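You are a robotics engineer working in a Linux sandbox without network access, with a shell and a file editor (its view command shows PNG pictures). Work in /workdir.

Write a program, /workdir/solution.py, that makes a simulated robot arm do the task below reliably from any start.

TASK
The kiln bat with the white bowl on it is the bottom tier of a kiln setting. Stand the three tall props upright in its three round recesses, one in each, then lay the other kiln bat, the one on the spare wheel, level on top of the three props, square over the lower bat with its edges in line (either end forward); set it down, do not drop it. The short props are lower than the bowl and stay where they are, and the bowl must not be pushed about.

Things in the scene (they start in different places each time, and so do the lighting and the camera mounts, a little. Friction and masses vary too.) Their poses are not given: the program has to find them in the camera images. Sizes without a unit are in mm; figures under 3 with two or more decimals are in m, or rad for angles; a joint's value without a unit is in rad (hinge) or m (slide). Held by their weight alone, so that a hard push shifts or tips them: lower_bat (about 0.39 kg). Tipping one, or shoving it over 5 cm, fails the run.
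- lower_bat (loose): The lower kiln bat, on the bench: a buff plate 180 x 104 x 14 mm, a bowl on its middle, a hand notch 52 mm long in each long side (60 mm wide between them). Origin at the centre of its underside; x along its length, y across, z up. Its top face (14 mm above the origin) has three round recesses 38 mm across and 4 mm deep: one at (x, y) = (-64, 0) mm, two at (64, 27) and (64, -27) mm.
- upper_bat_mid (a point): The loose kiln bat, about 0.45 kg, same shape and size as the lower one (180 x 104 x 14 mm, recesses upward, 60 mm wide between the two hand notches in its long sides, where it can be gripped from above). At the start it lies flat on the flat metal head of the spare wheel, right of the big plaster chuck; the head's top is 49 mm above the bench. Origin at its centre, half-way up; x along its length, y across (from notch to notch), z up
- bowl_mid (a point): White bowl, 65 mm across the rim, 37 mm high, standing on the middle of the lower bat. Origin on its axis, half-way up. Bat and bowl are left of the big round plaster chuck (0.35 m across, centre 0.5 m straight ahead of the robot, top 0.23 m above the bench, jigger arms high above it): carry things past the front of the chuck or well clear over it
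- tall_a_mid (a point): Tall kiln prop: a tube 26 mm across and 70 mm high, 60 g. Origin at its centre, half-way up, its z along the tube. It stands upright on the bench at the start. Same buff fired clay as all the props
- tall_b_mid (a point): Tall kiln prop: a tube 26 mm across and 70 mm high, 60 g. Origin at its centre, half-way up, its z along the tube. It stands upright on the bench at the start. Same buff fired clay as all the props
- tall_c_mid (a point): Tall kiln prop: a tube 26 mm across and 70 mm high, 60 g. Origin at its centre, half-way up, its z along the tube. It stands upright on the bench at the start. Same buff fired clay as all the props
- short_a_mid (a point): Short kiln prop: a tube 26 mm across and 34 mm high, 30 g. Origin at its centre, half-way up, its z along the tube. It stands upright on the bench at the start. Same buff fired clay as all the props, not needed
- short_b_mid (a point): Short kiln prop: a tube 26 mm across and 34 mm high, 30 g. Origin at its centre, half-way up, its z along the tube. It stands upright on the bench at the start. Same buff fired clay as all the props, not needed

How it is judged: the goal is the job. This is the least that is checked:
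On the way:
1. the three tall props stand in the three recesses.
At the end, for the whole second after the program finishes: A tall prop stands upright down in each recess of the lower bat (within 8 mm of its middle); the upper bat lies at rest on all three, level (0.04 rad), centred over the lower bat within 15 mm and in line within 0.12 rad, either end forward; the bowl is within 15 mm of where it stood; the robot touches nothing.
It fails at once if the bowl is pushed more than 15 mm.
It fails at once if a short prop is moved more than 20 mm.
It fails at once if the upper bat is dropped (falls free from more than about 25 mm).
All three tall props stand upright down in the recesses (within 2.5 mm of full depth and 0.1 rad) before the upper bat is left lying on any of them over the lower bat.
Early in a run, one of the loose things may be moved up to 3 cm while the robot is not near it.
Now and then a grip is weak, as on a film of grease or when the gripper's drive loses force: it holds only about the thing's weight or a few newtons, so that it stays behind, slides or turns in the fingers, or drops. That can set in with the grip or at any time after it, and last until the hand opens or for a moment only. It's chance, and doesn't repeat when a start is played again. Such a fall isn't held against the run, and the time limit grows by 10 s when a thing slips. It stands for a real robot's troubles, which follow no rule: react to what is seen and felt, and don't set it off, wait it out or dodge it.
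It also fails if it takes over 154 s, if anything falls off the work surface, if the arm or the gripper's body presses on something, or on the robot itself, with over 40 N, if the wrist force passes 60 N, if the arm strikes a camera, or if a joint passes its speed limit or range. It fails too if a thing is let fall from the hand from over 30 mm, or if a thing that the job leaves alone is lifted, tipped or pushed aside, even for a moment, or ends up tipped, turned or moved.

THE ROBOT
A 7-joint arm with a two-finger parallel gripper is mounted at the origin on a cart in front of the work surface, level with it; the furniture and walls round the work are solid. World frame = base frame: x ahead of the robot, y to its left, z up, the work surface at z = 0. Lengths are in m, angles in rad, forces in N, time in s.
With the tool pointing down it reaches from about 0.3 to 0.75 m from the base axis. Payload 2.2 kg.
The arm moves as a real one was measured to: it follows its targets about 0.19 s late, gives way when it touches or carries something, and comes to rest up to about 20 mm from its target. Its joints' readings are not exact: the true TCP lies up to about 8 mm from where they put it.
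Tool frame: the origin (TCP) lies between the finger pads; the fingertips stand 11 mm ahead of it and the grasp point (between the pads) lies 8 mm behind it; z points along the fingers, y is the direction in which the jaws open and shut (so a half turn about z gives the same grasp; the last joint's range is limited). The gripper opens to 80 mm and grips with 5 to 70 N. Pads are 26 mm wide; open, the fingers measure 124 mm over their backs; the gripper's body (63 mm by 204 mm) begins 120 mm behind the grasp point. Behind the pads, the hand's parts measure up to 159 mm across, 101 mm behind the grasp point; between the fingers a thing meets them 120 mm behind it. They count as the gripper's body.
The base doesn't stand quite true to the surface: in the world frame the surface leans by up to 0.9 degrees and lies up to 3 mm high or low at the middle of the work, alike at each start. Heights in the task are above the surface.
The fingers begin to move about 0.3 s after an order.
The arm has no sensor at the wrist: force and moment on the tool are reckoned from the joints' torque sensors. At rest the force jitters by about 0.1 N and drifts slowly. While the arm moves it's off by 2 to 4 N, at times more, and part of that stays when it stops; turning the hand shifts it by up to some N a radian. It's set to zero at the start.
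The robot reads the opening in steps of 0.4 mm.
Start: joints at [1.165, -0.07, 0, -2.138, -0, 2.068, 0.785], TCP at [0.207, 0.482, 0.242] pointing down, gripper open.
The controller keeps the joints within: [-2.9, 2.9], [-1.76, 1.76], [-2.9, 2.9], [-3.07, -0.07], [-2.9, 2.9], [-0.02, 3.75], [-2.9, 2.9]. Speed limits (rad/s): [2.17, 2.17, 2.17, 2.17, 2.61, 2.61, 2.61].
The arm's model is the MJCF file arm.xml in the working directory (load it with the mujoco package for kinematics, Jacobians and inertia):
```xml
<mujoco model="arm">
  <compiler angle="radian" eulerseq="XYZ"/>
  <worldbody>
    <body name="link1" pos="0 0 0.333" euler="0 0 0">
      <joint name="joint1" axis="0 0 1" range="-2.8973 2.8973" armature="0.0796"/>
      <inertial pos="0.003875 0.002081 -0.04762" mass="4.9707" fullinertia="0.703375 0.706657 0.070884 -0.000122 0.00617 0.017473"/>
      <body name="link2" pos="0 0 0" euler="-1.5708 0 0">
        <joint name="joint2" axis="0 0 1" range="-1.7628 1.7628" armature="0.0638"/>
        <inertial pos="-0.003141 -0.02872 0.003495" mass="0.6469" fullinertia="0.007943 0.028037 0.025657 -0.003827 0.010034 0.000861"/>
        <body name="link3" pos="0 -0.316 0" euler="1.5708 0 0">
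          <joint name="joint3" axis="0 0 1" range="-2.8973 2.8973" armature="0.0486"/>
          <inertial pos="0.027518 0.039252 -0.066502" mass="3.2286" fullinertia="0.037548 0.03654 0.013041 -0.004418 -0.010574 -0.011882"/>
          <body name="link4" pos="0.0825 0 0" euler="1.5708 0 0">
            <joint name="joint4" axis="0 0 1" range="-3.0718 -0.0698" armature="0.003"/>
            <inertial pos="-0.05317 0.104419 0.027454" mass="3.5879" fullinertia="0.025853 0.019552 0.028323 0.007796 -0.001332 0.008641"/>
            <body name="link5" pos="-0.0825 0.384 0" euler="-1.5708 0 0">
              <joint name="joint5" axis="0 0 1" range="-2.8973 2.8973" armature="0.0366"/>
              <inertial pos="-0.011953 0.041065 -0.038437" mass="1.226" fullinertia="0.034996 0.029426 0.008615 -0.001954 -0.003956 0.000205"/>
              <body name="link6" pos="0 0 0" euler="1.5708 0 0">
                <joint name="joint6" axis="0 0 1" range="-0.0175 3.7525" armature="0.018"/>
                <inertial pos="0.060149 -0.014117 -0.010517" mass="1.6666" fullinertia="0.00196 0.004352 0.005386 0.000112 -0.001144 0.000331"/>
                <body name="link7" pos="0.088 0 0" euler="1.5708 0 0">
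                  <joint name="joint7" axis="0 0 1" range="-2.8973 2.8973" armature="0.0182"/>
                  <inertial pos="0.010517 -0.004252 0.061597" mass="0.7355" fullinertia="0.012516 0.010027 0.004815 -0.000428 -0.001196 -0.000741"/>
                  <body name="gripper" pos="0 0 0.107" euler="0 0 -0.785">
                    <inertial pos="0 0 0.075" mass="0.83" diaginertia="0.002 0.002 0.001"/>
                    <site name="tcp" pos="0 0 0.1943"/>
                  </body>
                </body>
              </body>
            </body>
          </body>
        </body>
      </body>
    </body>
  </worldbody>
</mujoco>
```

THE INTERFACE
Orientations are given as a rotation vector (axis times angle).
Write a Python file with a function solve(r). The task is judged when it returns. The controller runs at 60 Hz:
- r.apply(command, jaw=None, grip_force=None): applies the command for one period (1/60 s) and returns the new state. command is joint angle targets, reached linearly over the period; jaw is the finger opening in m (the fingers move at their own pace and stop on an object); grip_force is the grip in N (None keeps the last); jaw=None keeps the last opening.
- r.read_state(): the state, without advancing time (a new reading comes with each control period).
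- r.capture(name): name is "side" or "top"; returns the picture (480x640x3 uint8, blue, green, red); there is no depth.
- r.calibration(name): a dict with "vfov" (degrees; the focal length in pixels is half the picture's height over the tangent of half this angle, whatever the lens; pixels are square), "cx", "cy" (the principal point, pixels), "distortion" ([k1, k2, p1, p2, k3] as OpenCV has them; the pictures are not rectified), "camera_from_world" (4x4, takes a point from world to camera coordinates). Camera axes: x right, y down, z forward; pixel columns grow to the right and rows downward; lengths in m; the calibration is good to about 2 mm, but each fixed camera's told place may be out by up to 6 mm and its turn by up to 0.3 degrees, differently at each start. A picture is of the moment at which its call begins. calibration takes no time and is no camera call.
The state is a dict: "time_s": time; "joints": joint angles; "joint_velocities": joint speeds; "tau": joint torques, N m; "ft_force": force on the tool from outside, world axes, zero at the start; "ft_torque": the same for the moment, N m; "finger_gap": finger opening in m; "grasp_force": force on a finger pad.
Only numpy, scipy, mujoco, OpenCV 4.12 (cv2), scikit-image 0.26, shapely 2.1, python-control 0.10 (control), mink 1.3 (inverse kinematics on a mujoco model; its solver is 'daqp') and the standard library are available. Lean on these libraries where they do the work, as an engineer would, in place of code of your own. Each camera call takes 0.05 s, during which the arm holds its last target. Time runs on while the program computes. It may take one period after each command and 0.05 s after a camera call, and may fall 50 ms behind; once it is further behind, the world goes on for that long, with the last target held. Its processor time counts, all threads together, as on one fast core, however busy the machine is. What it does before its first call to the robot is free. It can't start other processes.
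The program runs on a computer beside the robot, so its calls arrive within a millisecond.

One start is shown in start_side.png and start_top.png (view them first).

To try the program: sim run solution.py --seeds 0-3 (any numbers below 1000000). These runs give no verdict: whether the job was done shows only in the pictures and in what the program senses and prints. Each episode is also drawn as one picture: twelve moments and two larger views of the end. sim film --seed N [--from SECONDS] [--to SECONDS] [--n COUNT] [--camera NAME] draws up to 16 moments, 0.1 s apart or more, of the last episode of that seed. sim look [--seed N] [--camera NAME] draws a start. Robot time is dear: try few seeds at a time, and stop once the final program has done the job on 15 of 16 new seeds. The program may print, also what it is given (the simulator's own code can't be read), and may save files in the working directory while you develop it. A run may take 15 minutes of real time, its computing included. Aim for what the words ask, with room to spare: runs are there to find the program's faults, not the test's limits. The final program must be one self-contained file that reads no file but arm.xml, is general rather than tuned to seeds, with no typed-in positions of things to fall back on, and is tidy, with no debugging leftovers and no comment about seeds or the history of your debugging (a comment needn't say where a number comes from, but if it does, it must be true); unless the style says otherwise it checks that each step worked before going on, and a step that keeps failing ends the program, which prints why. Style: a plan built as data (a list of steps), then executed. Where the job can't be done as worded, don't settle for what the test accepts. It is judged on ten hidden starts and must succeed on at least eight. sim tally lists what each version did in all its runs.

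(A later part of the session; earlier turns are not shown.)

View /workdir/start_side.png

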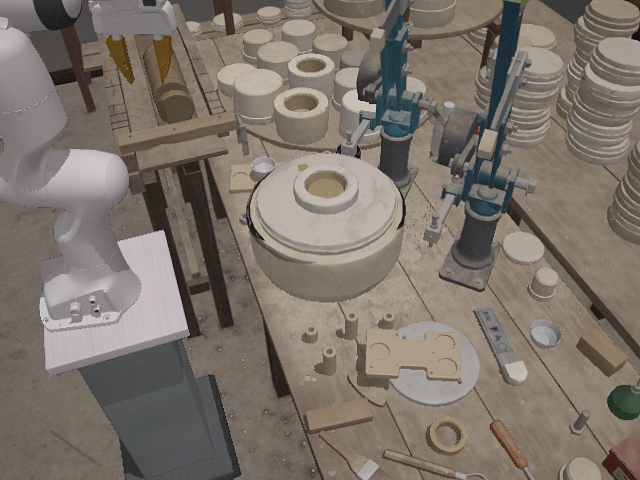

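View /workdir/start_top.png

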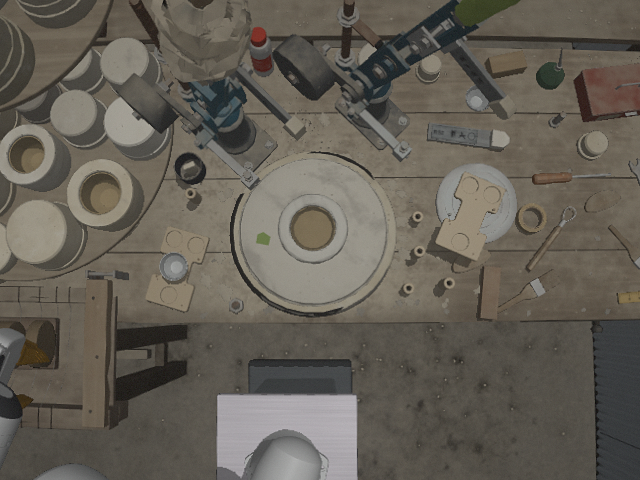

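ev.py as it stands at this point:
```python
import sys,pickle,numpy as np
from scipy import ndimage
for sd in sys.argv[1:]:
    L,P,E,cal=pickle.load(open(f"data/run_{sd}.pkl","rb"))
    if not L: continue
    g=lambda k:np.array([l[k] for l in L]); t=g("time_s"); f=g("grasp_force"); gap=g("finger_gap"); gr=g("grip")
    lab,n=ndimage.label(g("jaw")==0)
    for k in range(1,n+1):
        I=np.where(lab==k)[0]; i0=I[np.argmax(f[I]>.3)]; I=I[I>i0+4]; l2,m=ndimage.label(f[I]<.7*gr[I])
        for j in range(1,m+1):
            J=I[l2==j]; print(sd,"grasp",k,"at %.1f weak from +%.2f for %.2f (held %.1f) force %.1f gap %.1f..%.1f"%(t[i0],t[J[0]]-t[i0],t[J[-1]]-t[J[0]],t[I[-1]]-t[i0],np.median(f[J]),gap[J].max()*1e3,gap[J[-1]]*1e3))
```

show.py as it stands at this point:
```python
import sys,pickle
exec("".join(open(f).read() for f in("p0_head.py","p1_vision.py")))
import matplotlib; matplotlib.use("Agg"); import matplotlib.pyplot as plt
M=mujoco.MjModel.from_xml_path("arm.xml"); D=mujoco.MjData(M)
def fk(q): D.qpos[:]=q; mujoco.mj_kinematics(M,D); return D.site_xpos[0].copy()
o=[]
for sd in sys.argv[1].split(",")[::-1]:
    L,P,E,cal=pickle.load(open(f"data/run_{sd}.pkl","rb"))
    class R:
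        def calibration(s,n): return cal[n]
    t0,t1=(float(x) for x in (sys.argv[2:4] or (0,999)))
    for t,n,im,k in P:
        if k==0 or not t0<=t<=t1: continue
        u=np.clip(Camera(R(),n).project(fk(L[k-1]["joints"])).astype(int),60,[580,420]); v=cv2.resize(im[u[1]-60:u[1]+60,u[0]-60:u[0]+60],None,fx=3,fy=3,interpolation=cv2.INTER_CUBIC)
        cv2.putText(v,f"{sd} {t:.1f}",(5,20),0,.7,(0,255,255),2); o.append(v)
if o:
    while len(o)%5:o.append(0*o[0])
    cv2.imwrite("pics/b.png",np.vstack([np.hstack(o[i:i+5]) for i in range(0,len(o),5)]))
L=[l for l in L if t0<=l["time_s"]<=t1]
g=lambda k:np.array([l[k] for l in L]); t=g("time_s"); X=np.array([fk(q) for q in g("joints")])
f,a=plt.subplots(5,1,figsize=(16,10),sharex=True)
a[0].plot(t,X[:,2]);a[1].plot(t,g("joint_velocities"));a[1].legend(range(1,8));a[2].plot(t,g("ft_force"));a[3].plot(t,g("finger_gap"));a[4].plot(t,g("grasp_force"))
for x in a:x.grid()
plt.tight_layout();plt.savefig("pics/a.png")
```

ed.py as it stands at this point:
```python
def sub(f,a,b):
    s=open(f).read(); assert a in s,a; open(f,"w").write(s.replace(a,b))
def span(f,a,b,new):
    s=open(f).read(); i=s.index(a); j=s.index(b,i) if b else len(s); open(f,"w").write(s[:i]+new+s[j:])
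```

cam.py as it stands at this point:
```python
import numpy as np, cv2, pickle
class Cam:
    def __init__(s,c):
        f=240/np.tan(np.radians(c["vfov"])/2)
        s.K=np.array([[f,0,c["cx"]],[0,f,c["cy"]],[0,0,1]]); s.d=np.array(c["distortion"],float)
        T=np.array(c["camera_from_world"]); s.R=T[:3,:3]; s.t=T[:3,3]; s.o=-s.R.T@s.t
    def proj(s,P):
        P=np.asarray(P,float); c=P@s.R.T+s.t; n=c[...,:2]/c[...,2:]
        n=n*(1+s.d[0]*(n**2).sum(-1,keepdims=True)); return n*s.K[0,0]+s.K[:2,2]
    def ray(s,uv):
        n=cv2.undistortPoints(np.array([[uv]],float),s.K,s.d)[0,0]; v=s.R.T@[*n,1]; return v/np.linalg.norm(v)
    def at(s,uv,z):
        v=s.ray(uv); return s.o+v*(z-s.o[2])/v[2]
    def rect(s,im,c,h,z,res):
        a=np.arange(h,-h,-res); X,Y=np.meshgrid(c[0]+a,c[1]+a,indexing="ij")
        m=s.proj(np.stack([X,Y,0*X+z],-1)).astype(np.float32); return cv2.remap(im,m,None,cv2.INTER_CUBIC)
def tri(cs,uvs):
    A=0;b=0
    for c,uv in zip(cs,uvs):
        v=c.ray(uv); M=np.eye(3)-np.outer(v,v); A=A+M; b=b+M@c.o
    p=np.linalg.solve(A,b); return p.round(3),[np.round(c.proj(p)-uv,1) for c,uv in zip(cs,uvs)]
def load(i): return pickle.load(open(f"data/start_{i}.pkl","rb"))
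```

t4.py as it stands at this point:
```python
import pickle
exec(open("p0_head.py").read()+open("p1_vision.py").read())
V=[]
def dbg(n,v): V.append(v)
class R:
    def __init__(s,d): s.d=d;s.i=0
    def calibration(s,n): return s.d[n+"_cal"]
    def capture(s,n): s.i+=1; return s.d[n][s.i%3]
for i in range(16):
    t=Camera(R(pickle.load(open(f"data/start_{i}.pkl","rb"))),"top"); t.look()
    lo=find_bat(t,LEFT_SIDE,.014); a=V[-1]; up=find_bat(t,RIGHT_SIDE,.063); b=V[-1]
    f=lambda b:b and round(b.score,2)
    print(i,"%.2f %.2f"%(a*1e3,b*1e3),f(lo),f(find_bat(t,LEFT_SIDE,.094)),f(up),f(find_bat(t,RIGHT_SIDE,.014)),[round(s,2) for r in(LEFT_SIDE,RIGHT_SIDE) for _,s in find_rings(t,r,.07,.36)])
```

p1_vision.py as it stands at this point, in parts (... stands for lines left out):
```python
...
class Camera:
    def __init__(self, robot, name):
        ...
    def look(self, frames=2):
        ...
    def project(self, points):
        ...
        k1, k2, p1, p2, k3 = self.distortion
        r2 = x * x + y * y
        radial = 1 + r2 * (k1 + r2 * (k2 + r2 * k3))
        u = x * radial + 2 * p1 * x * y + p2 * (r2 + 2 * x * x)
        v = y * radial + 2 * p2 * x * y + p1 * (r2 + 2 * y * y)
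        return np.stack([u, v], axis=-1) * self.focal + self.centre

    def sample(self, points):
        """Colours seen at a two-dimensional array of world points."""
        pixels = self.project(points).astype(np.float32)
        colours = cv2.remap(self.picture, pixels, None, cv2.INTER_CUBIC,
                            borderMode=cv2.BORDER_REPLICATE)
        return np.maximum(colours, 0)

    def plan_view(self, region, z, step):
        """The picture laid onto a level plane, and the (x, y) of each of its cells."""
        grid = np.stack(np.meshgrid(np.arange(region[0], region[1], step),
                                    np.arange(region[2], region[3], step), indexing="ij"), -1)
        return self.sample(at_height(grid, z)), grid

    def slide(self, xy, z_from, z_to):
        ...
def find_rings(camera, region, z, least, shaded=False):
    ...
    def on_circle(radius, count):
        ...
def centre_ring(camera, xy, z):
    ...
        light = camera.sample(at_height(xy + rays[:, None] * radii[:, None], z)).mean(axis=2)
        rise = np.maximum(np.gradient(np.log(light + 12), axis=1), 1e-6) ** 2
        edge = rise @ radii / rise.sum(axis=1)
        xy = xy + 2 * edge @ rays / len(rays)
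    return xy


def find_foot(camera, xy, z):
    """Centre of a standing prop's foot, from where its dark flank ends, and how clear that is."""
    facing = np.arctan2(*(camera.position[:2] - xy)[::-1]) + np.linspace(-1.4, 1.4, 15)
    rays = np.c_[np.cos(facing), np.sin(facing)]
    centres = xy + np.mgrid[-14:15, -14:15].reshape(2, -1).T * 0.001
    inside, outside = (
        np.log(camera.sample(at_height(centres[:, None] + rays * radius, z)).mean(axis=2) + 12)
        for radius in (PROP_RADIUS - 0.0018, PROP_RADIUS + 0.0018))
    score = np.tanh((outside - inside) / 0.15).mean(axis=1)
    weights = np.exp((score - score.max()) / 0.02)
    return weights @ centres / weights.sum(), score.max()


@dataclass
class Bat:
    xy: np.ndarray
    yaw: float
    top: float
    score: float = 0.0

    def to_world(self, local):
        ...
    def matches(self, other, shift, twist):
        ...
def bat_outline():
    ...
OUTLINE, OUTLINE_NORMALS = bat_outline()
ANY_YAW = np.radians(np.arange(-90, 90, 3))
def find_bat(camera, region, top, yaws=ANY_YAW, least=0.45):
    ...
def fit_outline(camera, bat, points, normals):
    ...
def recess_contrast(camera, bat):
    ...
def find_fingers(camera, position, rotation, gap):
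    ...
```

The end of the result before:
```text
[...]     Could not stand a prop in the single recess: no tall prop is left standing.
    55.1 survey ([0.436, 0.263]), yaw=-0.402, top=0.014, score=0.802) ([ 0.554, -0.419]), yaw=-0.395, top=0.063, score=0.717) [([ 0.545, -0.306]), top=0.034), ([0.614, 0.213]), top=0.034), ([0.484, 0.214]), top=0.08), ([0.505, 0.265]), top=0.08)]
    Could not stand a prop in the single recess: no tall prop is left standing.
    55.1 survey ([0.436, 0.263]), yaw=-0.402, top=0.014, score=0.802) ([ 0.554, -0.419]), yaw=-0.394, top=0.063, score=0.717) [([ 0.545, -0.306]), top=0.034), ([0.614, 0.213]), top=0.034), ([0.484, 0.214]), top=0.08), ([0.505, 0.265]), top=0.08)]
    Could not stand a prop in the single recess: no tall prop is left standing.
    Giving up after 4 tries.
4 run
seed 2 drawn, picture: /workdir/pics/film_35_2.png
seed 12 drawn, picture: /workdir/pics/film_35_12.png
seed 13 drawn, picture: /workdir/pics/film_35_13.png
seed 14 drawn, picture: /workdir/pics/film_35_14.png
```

```bash
cd /workdir; python ev.py 12 13 14 2; python show.py 12 0 72; python - <<'E'
import pickle,cv2,numpy as np
o=[]
for sd,t in((12,22),(12,74.5),(13,15.2),(14,10.8),(2,16.1),(2,55.1)):
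    P=pickle.load(open(f"data/run_{sd}.pkl","rb"))[1]
    im=min((p for p in P if p[1]=="top"),key=lambda p:abs(p[0]-t))[2]; o.append(cv2.resize(im[130:340,110:560],None,fx=2,fy=2,interpolation=cv2.INTER_CUBIC))
cv2.imwrite("pics/c.png",np.vstack([np.hstack(o[i:i+2]) for i in(0,2,4)]))
E
```

View /workdir/pics/b.png

View /workdir/pics/a.png

View /workdir/pics/c.png

```text
12 grasp 1 at 6.9 weak from +0.08 for 0.35 (held 0.4) force 0.0 gap 45.9..35.3
12 grasp 2 at 8.1 weak from +0.22 for 0.13 (held 10.5) force 4.1 gap 23.3..21.1
13 grasp 2 at 9.5 weak from +0.08 for 5.67 (held 5.8) force 0.0 gap 32.0..0.4
14 grasp 2 at 7.7 weak from +0.08 for 2.98 (held 3.1) force 0.0 gap 32.0..0.4
14 grasp 3 at 18.3 weak from +2.62 for 0.07 (held 8.1) force 5.1 gap 24.4..24.4
2 grasp 2 at 12.6 weak from +0.08 for 3.35 (held 3.4) force 0.0 gap 32.0..0.4
```

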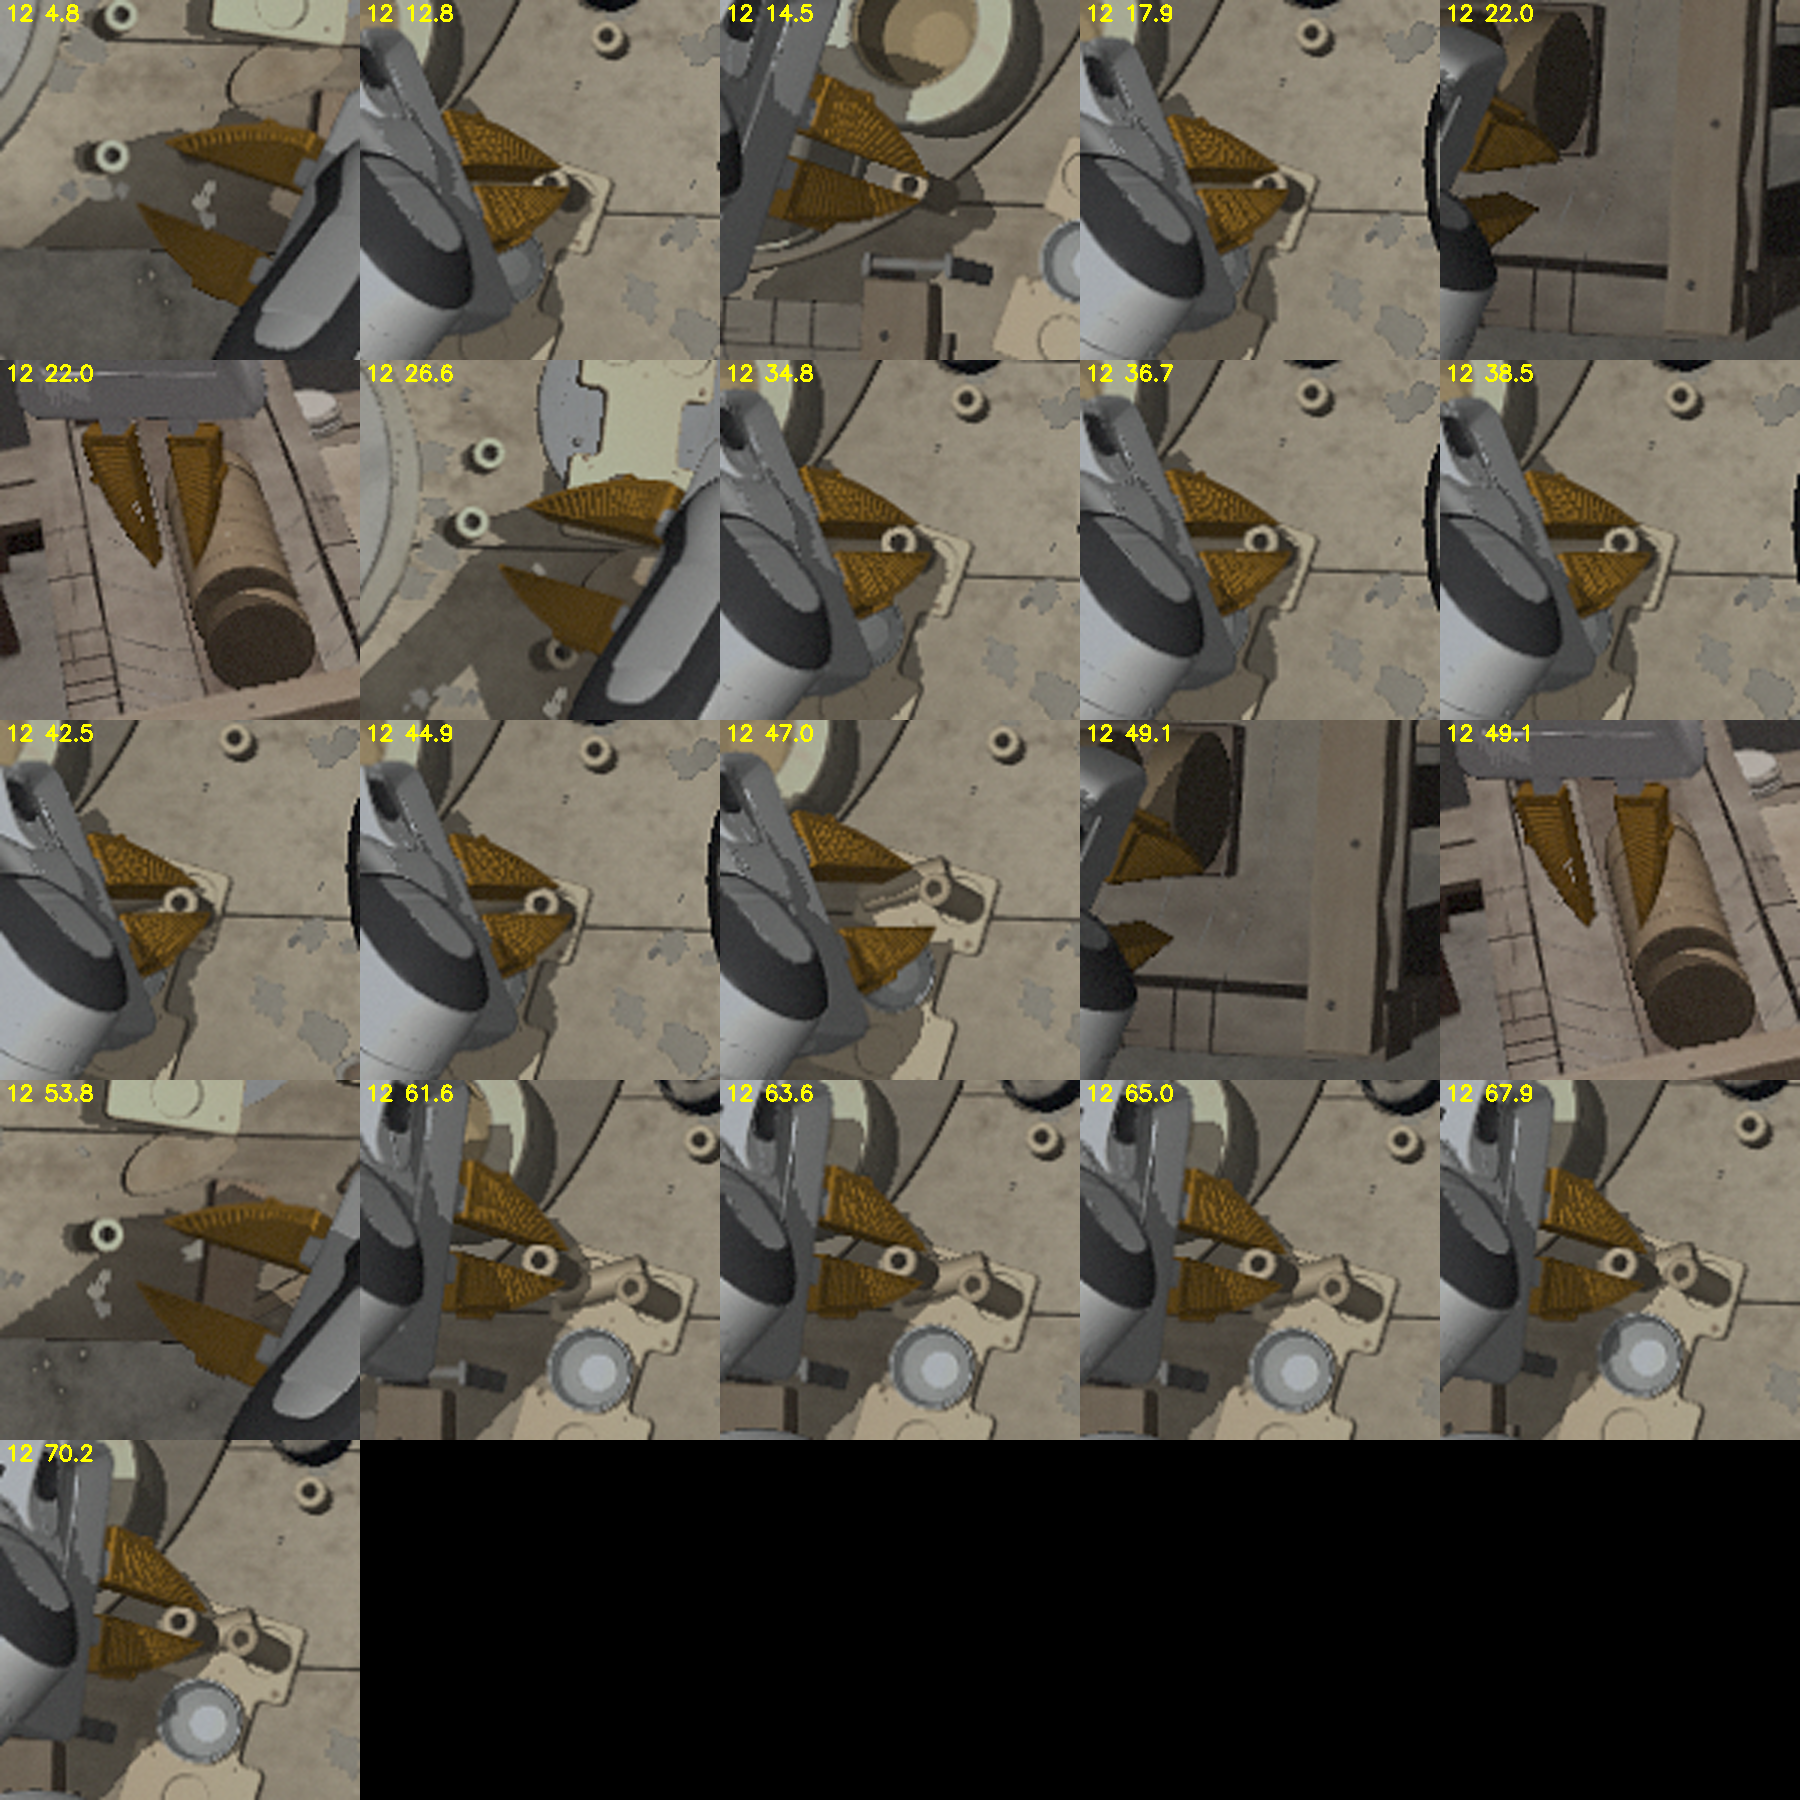

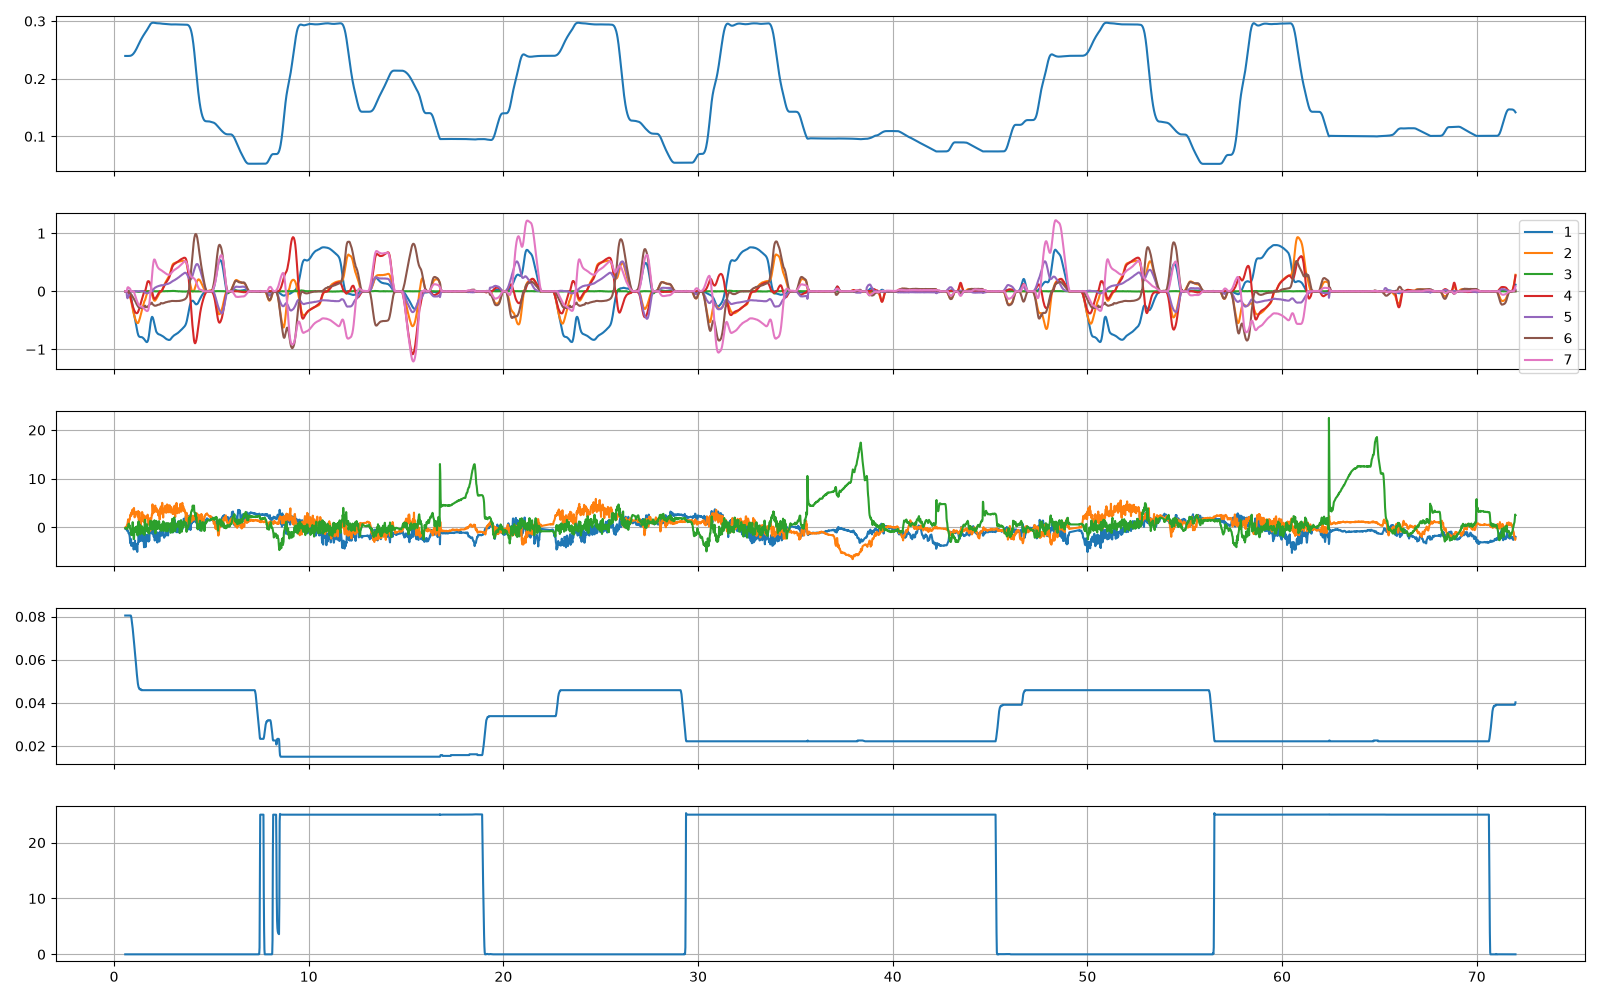

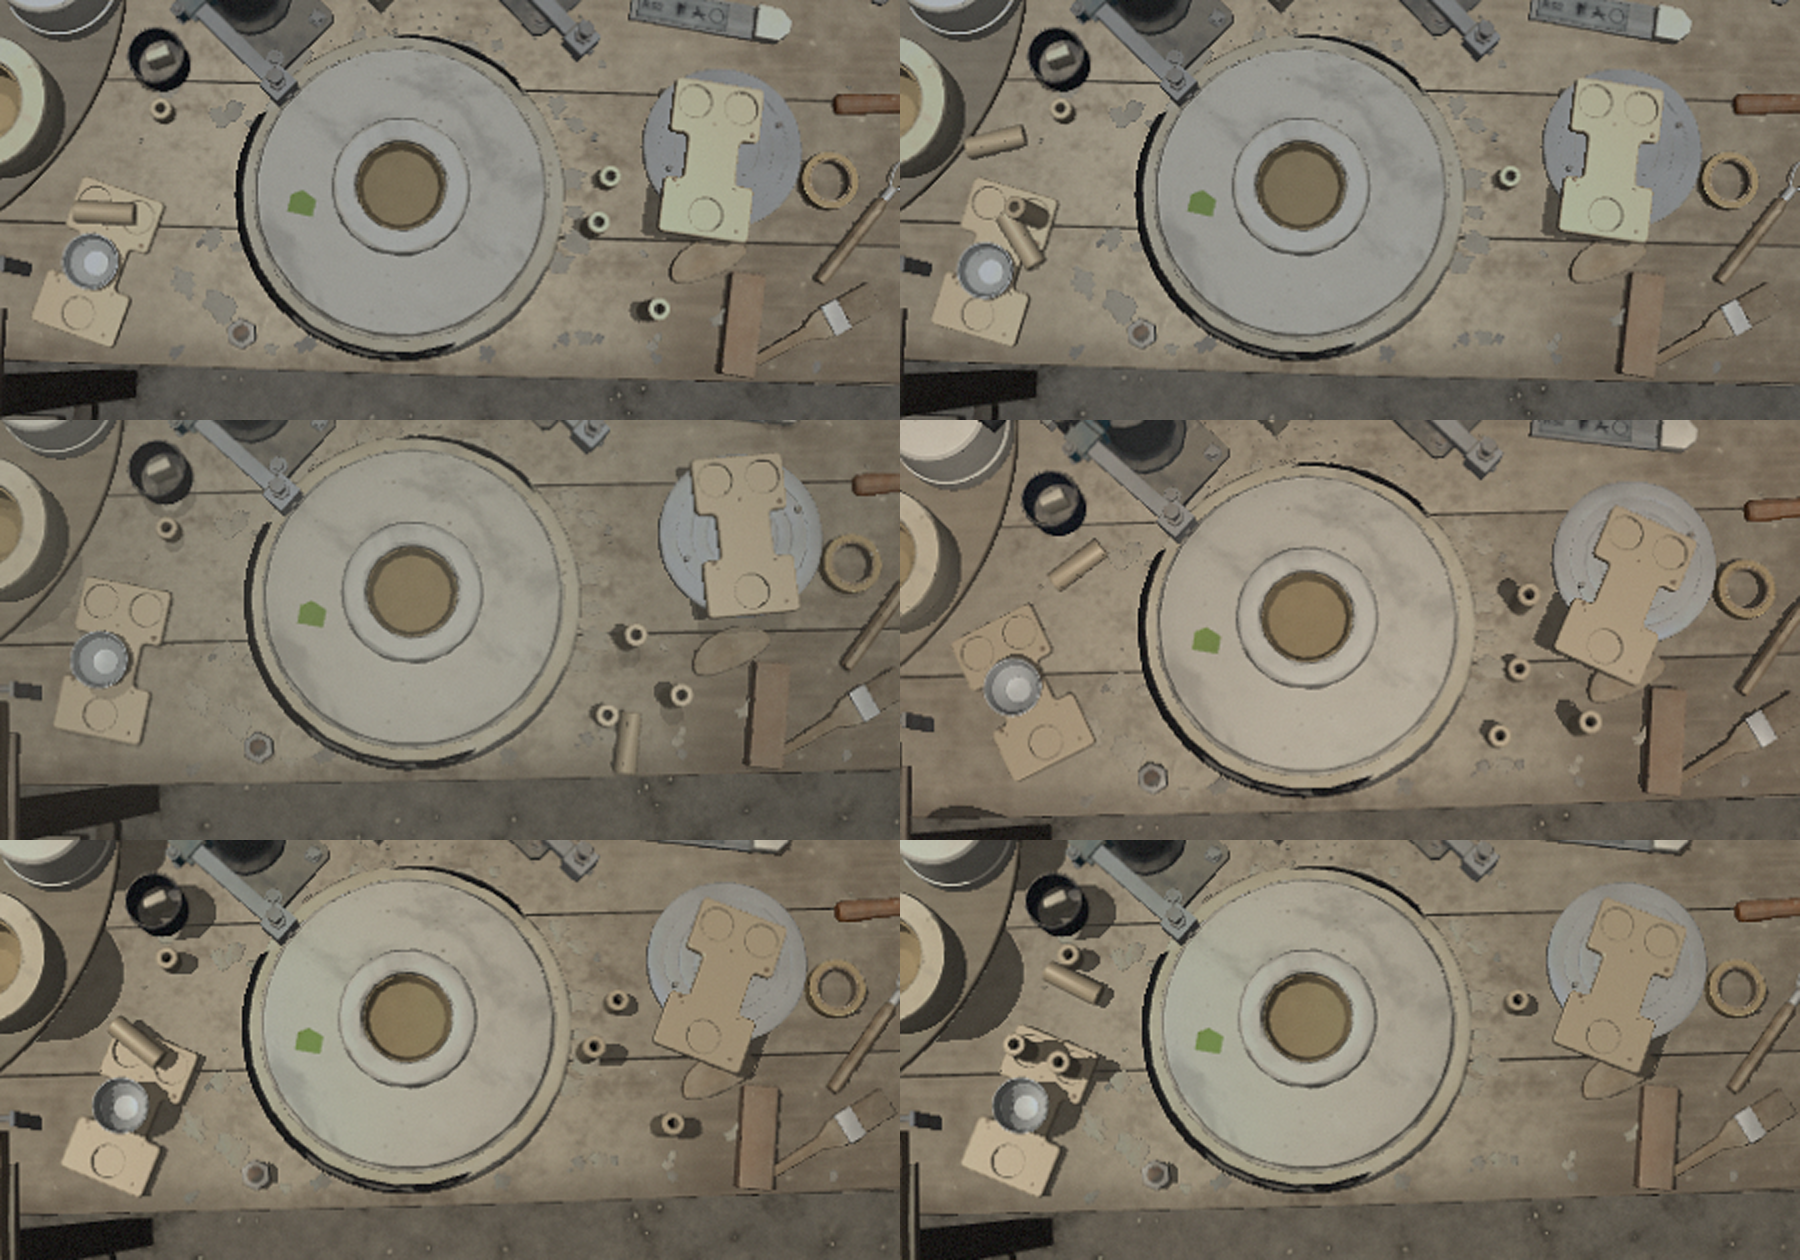

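```bash
cd /workdir; python - <<'E'
from ed import *
span("p1_vision.py","def find_foot","@dataclass\nclass Bat",'''def foot_contrast(camera, xy, z):
    """How clearly a prop's dark flank ends (0 to 1) where it would if the prop stood plumb."""
    facing = np.arctan2(*(camera.position[:2] - xy)[::-1]) + np.linspace(-1.4, 1.4, 15)
    rays = np.c_[np.cos(facing), np.sin(facing)]
    centres = xy + np.mgrid[-3:4, -3:4].reshape(2, -1).T * 0.001
    inside, outside = (
        np.log(camera.sample(at_height(centres[:, None] + rays * radius, z)).mean(axis=2) + 12)
        for radius in (PROP_RADIUS - 0.0018, PROP_RADIUS + 0.0018))
    return np.tanh((outside - inside) / 0.15).mean(axis=1).max()


@dataclass(eq=False)
class Fallen:
    """A tall prop on its side: its middle, the heading of its axis, and what it lies on."""
    xy: np.ndarray
    yaw: float
    floor: float = 0.0


def find_fallen(camera, earlier, region):
    """Props on their sides: ridges of light, of a prop's size, that an earlier picture lacks."""
    step = 0.002
    (view, grid), (before, _) = (camera.plan_view(region, PROP_RADIUS, step, picture)
                                 for picture in (camera.picture, earlier))
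    light, old = (np.log(colours.mean(axis=2) + 12) for colours in (view, before))
    cells = np.moveaxis(np.mgrid[-22:23, -22:23], 0, -1) * step

    def ridge(image, along, across):
        least = np.inf
        for stretch in (-0.022, 0.0, 0.022):
            crest = (abs(along - stretch) < 0.011) & (abs(across) < 0.006)
            for side in (1, -1):
                flank = (abs(along - stretch) < 0.011) & (abs(across - side * 0.012) < 0.0015)
                kernel = crest / crest.sum() - flank / flank.sum()
                least = np.minimum(least, cv2.filter2D(image, -1, kernel))
        return least

    yaws = np.radians(np.arange(0, 180, 6))
    scores = []
    for yaw in yaws:
        along, across = np.moveaxis(cells @ turn(yaw), -1, 0)
        scores.append(ridge(light, along, across) - np.maximum(ridge(old, along, across), 0))
    scores = np.array(scores)
    changed = cv2.blur(np.minimum(abs(light - old - np.median(light - old)), 0.15), (13, 13)) > 0.06
    peaks = peak_local_max(scores.max(axis=0) * changed, min_distance=15, threshold_abs=0.03,
                           exclude_border=False)
    dbg("fallen", [(grid[i, j], round(float(scores[:, i, j].max()), 2)) for i, j in peaks])
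    return [Fallen(grid[i, j], yaws[scores[:, i, j].argmax()]) for i, j in peaks]


''')
sub("p1_vision.py","def sample(self, points)","def sample(self, points, picture=None)")
sub("p1_vision.py","""cv2.remap(self.picture, pixels, None, cv2.INTER_CUBIC,
                            borderMode""","""cv2.remap(self.picture if picture is None else picture, pixels, None,
                            cv2.INTER_CUBIC, borderMode""")
sub("p1_vision.py","region, z, step):","region, z, step, picture=None):")
sub("p1_vision.py","at_height(grid, z)), grid","at_height(grid, z), picture), grid")
from cam import *
d=load(0); c=Cam(d["top_cal"]); T=lambda x,y:np.array([90+x/4-.375,y/4-.375])
p=np.array([c.at(T(*q),.035)[:2] for q in[(300,260),(352,490),(322,670),(240,835),(115,955)]]); x=np.linalg.lstsq(np.c_[2*p,np.ones(5)],(p**2).sum(1))[0]; print(x[:2],np.sqrt(x[2]+x[:2]@x[:2]))
E
for s in 12 13 14 2; do cp data/run_$s.pkl data/run_d$s.pkl; done
cat > t6.py <<'E'
import pickle,sys,time
exec("".join(open(f).read() for f in("p0_head.py","p1_vision.py")))
np.set_printoptions(precision=3,suppress=True,linewidth=200,legacy="1.25")
def dbg(*a): print("  ",*a)
o=[]
for sd,t in(("d12",22),("d12",49.1),("d12",74.5),("d13",15.2),("d13",53.2),("d14",10.8),("d14",48.2),("d2",16.1),("d2",55.1),(11,54),(0,60.2),(1,51.3),(3,52),(5,57.4)):
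    L,P,E,cal=pickle.load(open(f"data/run_{sd}.pkl","rb"))
    class R:
        def calibration(s,n): return cal[n]
    c=Camera(R(),"top"); c.picture=min((p for p in P if p[1]=="top"),key=lambda p:abs(p[0]-t))[2].astype(np.float32); t0=time.process_time()
    F=[f for r in(LEFT_SIDE,RIGHT_SIDE)[:1+isinstance(sd,str)] for f in find_fallen(c,P[0][2].astype(np.float32),r)]
    print(sd,t,"%.2f s"%(time.process_time()-t0),"feet",[round(float(foot_contrast(c,x,.012)),2) for x,_ in find_rings(c,(.3,.56,.15,.4),.08,.5)])
    for f in F:
        v,g=c.plan_view(around(f.xy,.06),.013,.0004); v=v[:300,:300].astype(np.uint8).copy()
        q=(f.xy+np.array([[1,1],[1,-1],[-1,-1],[-1,1]])*[.035,.013]@turn(f.yaw).T-g[0,0])/.0004; cv2.polylines(v,[q[:,::-1].astype(np.int32)],True,(0,0,255)); o.append(v)
while len(o)%6:o.append(0*o[0])
cv2.imwrite("pics/a.png",np.vstack([np.hstack(o[i:i+6]) for i in range(0,len(o),6)]))
E
python t6.py
```

View /workdir/pics/a.png

```text
[0.75904964 0.59461812] 0.32923374343053863
   fallen [(array([0.488, 0.282]), 0.24)]
   fallen [(array([ 0.458, -0.306]), 0.06)]
d12 22 1.14 s feet []
   fallen [(array([0.5  , 0.298]), 0.25), (array([0.468, 0.242]), 0.11), (array([0.28 , 0.352]), 0.04), (array([0.414, 0.31 ]), 0.03)]
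   fallen [(array([ 0.46 , -0.302]), 0.05)]
d12 49.1 1.16 s feet [0.33]
   fallen [(array([0.456, 0.264]), 0.3), (array([0.572, 0.306]), 0.22), (array([0.418, 0.298]), 0.05), (array([0.422, 0.342]), 0.05), (array([0.512, 0.262]), 0.04)]
   fallen [(array([ 0.458, -0.306]), 0.06)]
d12 74.5 1.15 s feet [0.35]
   fallen []
   fallen [(array([ 0.342, -0.3  ]), 0.18), (array([ 0.482, -0.394]), 0.04)]
d13 15.2 1.22 s feet []
   fallen [(array([0.494, 0.234]), 0.11), (array([0.522, 0.276]), 0.09)]
   fallen [(array([ 0.342, -0.3  ]), 0.18), (array([ 0.464, -0.318]), 0.05), (array([ 0.482, -0.394]), 0.04)]
d13 53.2 1.48 s feet [1.0, 1.0]
   fallen [(array([0.596, 0.206]), 0.42)]
   fallen [(array([ 0.484, -0.33 ]), 0.08)]
d14 10.8 1.48 s feet []
   fallen [(array([0.596, 0.206]), 0.42), (array([0.53 , 0.264]), 0.13), (array([0.48 , 0.332]), 0.03)]
   fallen [(array([ 0.484, -0.33 ]), 0.07)]
d14 48.2 1.53 s feet [1.0, 1.0]
   fallen [(array([0.52 , 0.258]), 0.19), (array([0.478, 0.224]), 0.11), (array([0.28 , 0.296]), 0.04)]
   fallen [(array([ 0.478, -0.282]), 0.09)]
d2 16.1 1.49 s feet []
   fallen [(array([0.586, 0.214]), 0.33), (array([0.63 , 0.208]), 0.22), (array([0.464, 0.204]), 0.19), (array([0.504, 0.29 ]), 0.06), (array([0.284, 0.4  ]), 0.04)]
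   fallen [(array([ 0.464, -0.32 ]), 0.06), (array([ 0.394, -0.402]), 0.04)]
d2 55.1 1.51 s feet [0.99, 0.99]
   fallen [(array([0.444, 0.206]), 0.18), (array([0.44 , 0.246]), 0.12), (array([0.504, 0.274]), 0.12), (array([0.342, 0.276]), 0.09), (array([0.62 , 0.198]), 0.03)]
11 54 0.61 s feet [0.99, 0.99, 0.99]
   fallen [(array([0.508, 0.238]), 0.17), (array([0.378, 0.302]), 0.15), (array([0.478, 0.2  ]), 0.08), (array([0.512, 0.272]), 0.04), (array([0.284, 0.262]), 0.03)]
0 60.2 0.60 s feet [0.85, 0.83, 0.85]
   fallen [(array([0.366, 0.258]), 0.19), (array([0.514, 0.294]), 0.1), (array([0.486, 0.338]), 0.07), (array([0.494, 0.376]), 0.05)]
1 51.3 0.63 s feet [1.0, 1.0, 0.99]
   fallen [(array([0.492, 0.222]), 0.14), (array([0.344, 0.25 ]), 0.07), (array([0.508, 0.254]), 0.07), (array([0.474, 0.312]), 0.05), (array([0.282, 0.26 ]), 0.04)]
3 52 0.62 s feet [1.0, 1.0, 1.0]
   fallen [(array([0.658, 0.2  ]), 0.13), (array([0.506, 0.228]), 0.05), (array([0.516, 0.272]), 0.04)]
5 57.4 0.61 s feet [1.0, 1.0, 1.0]
```

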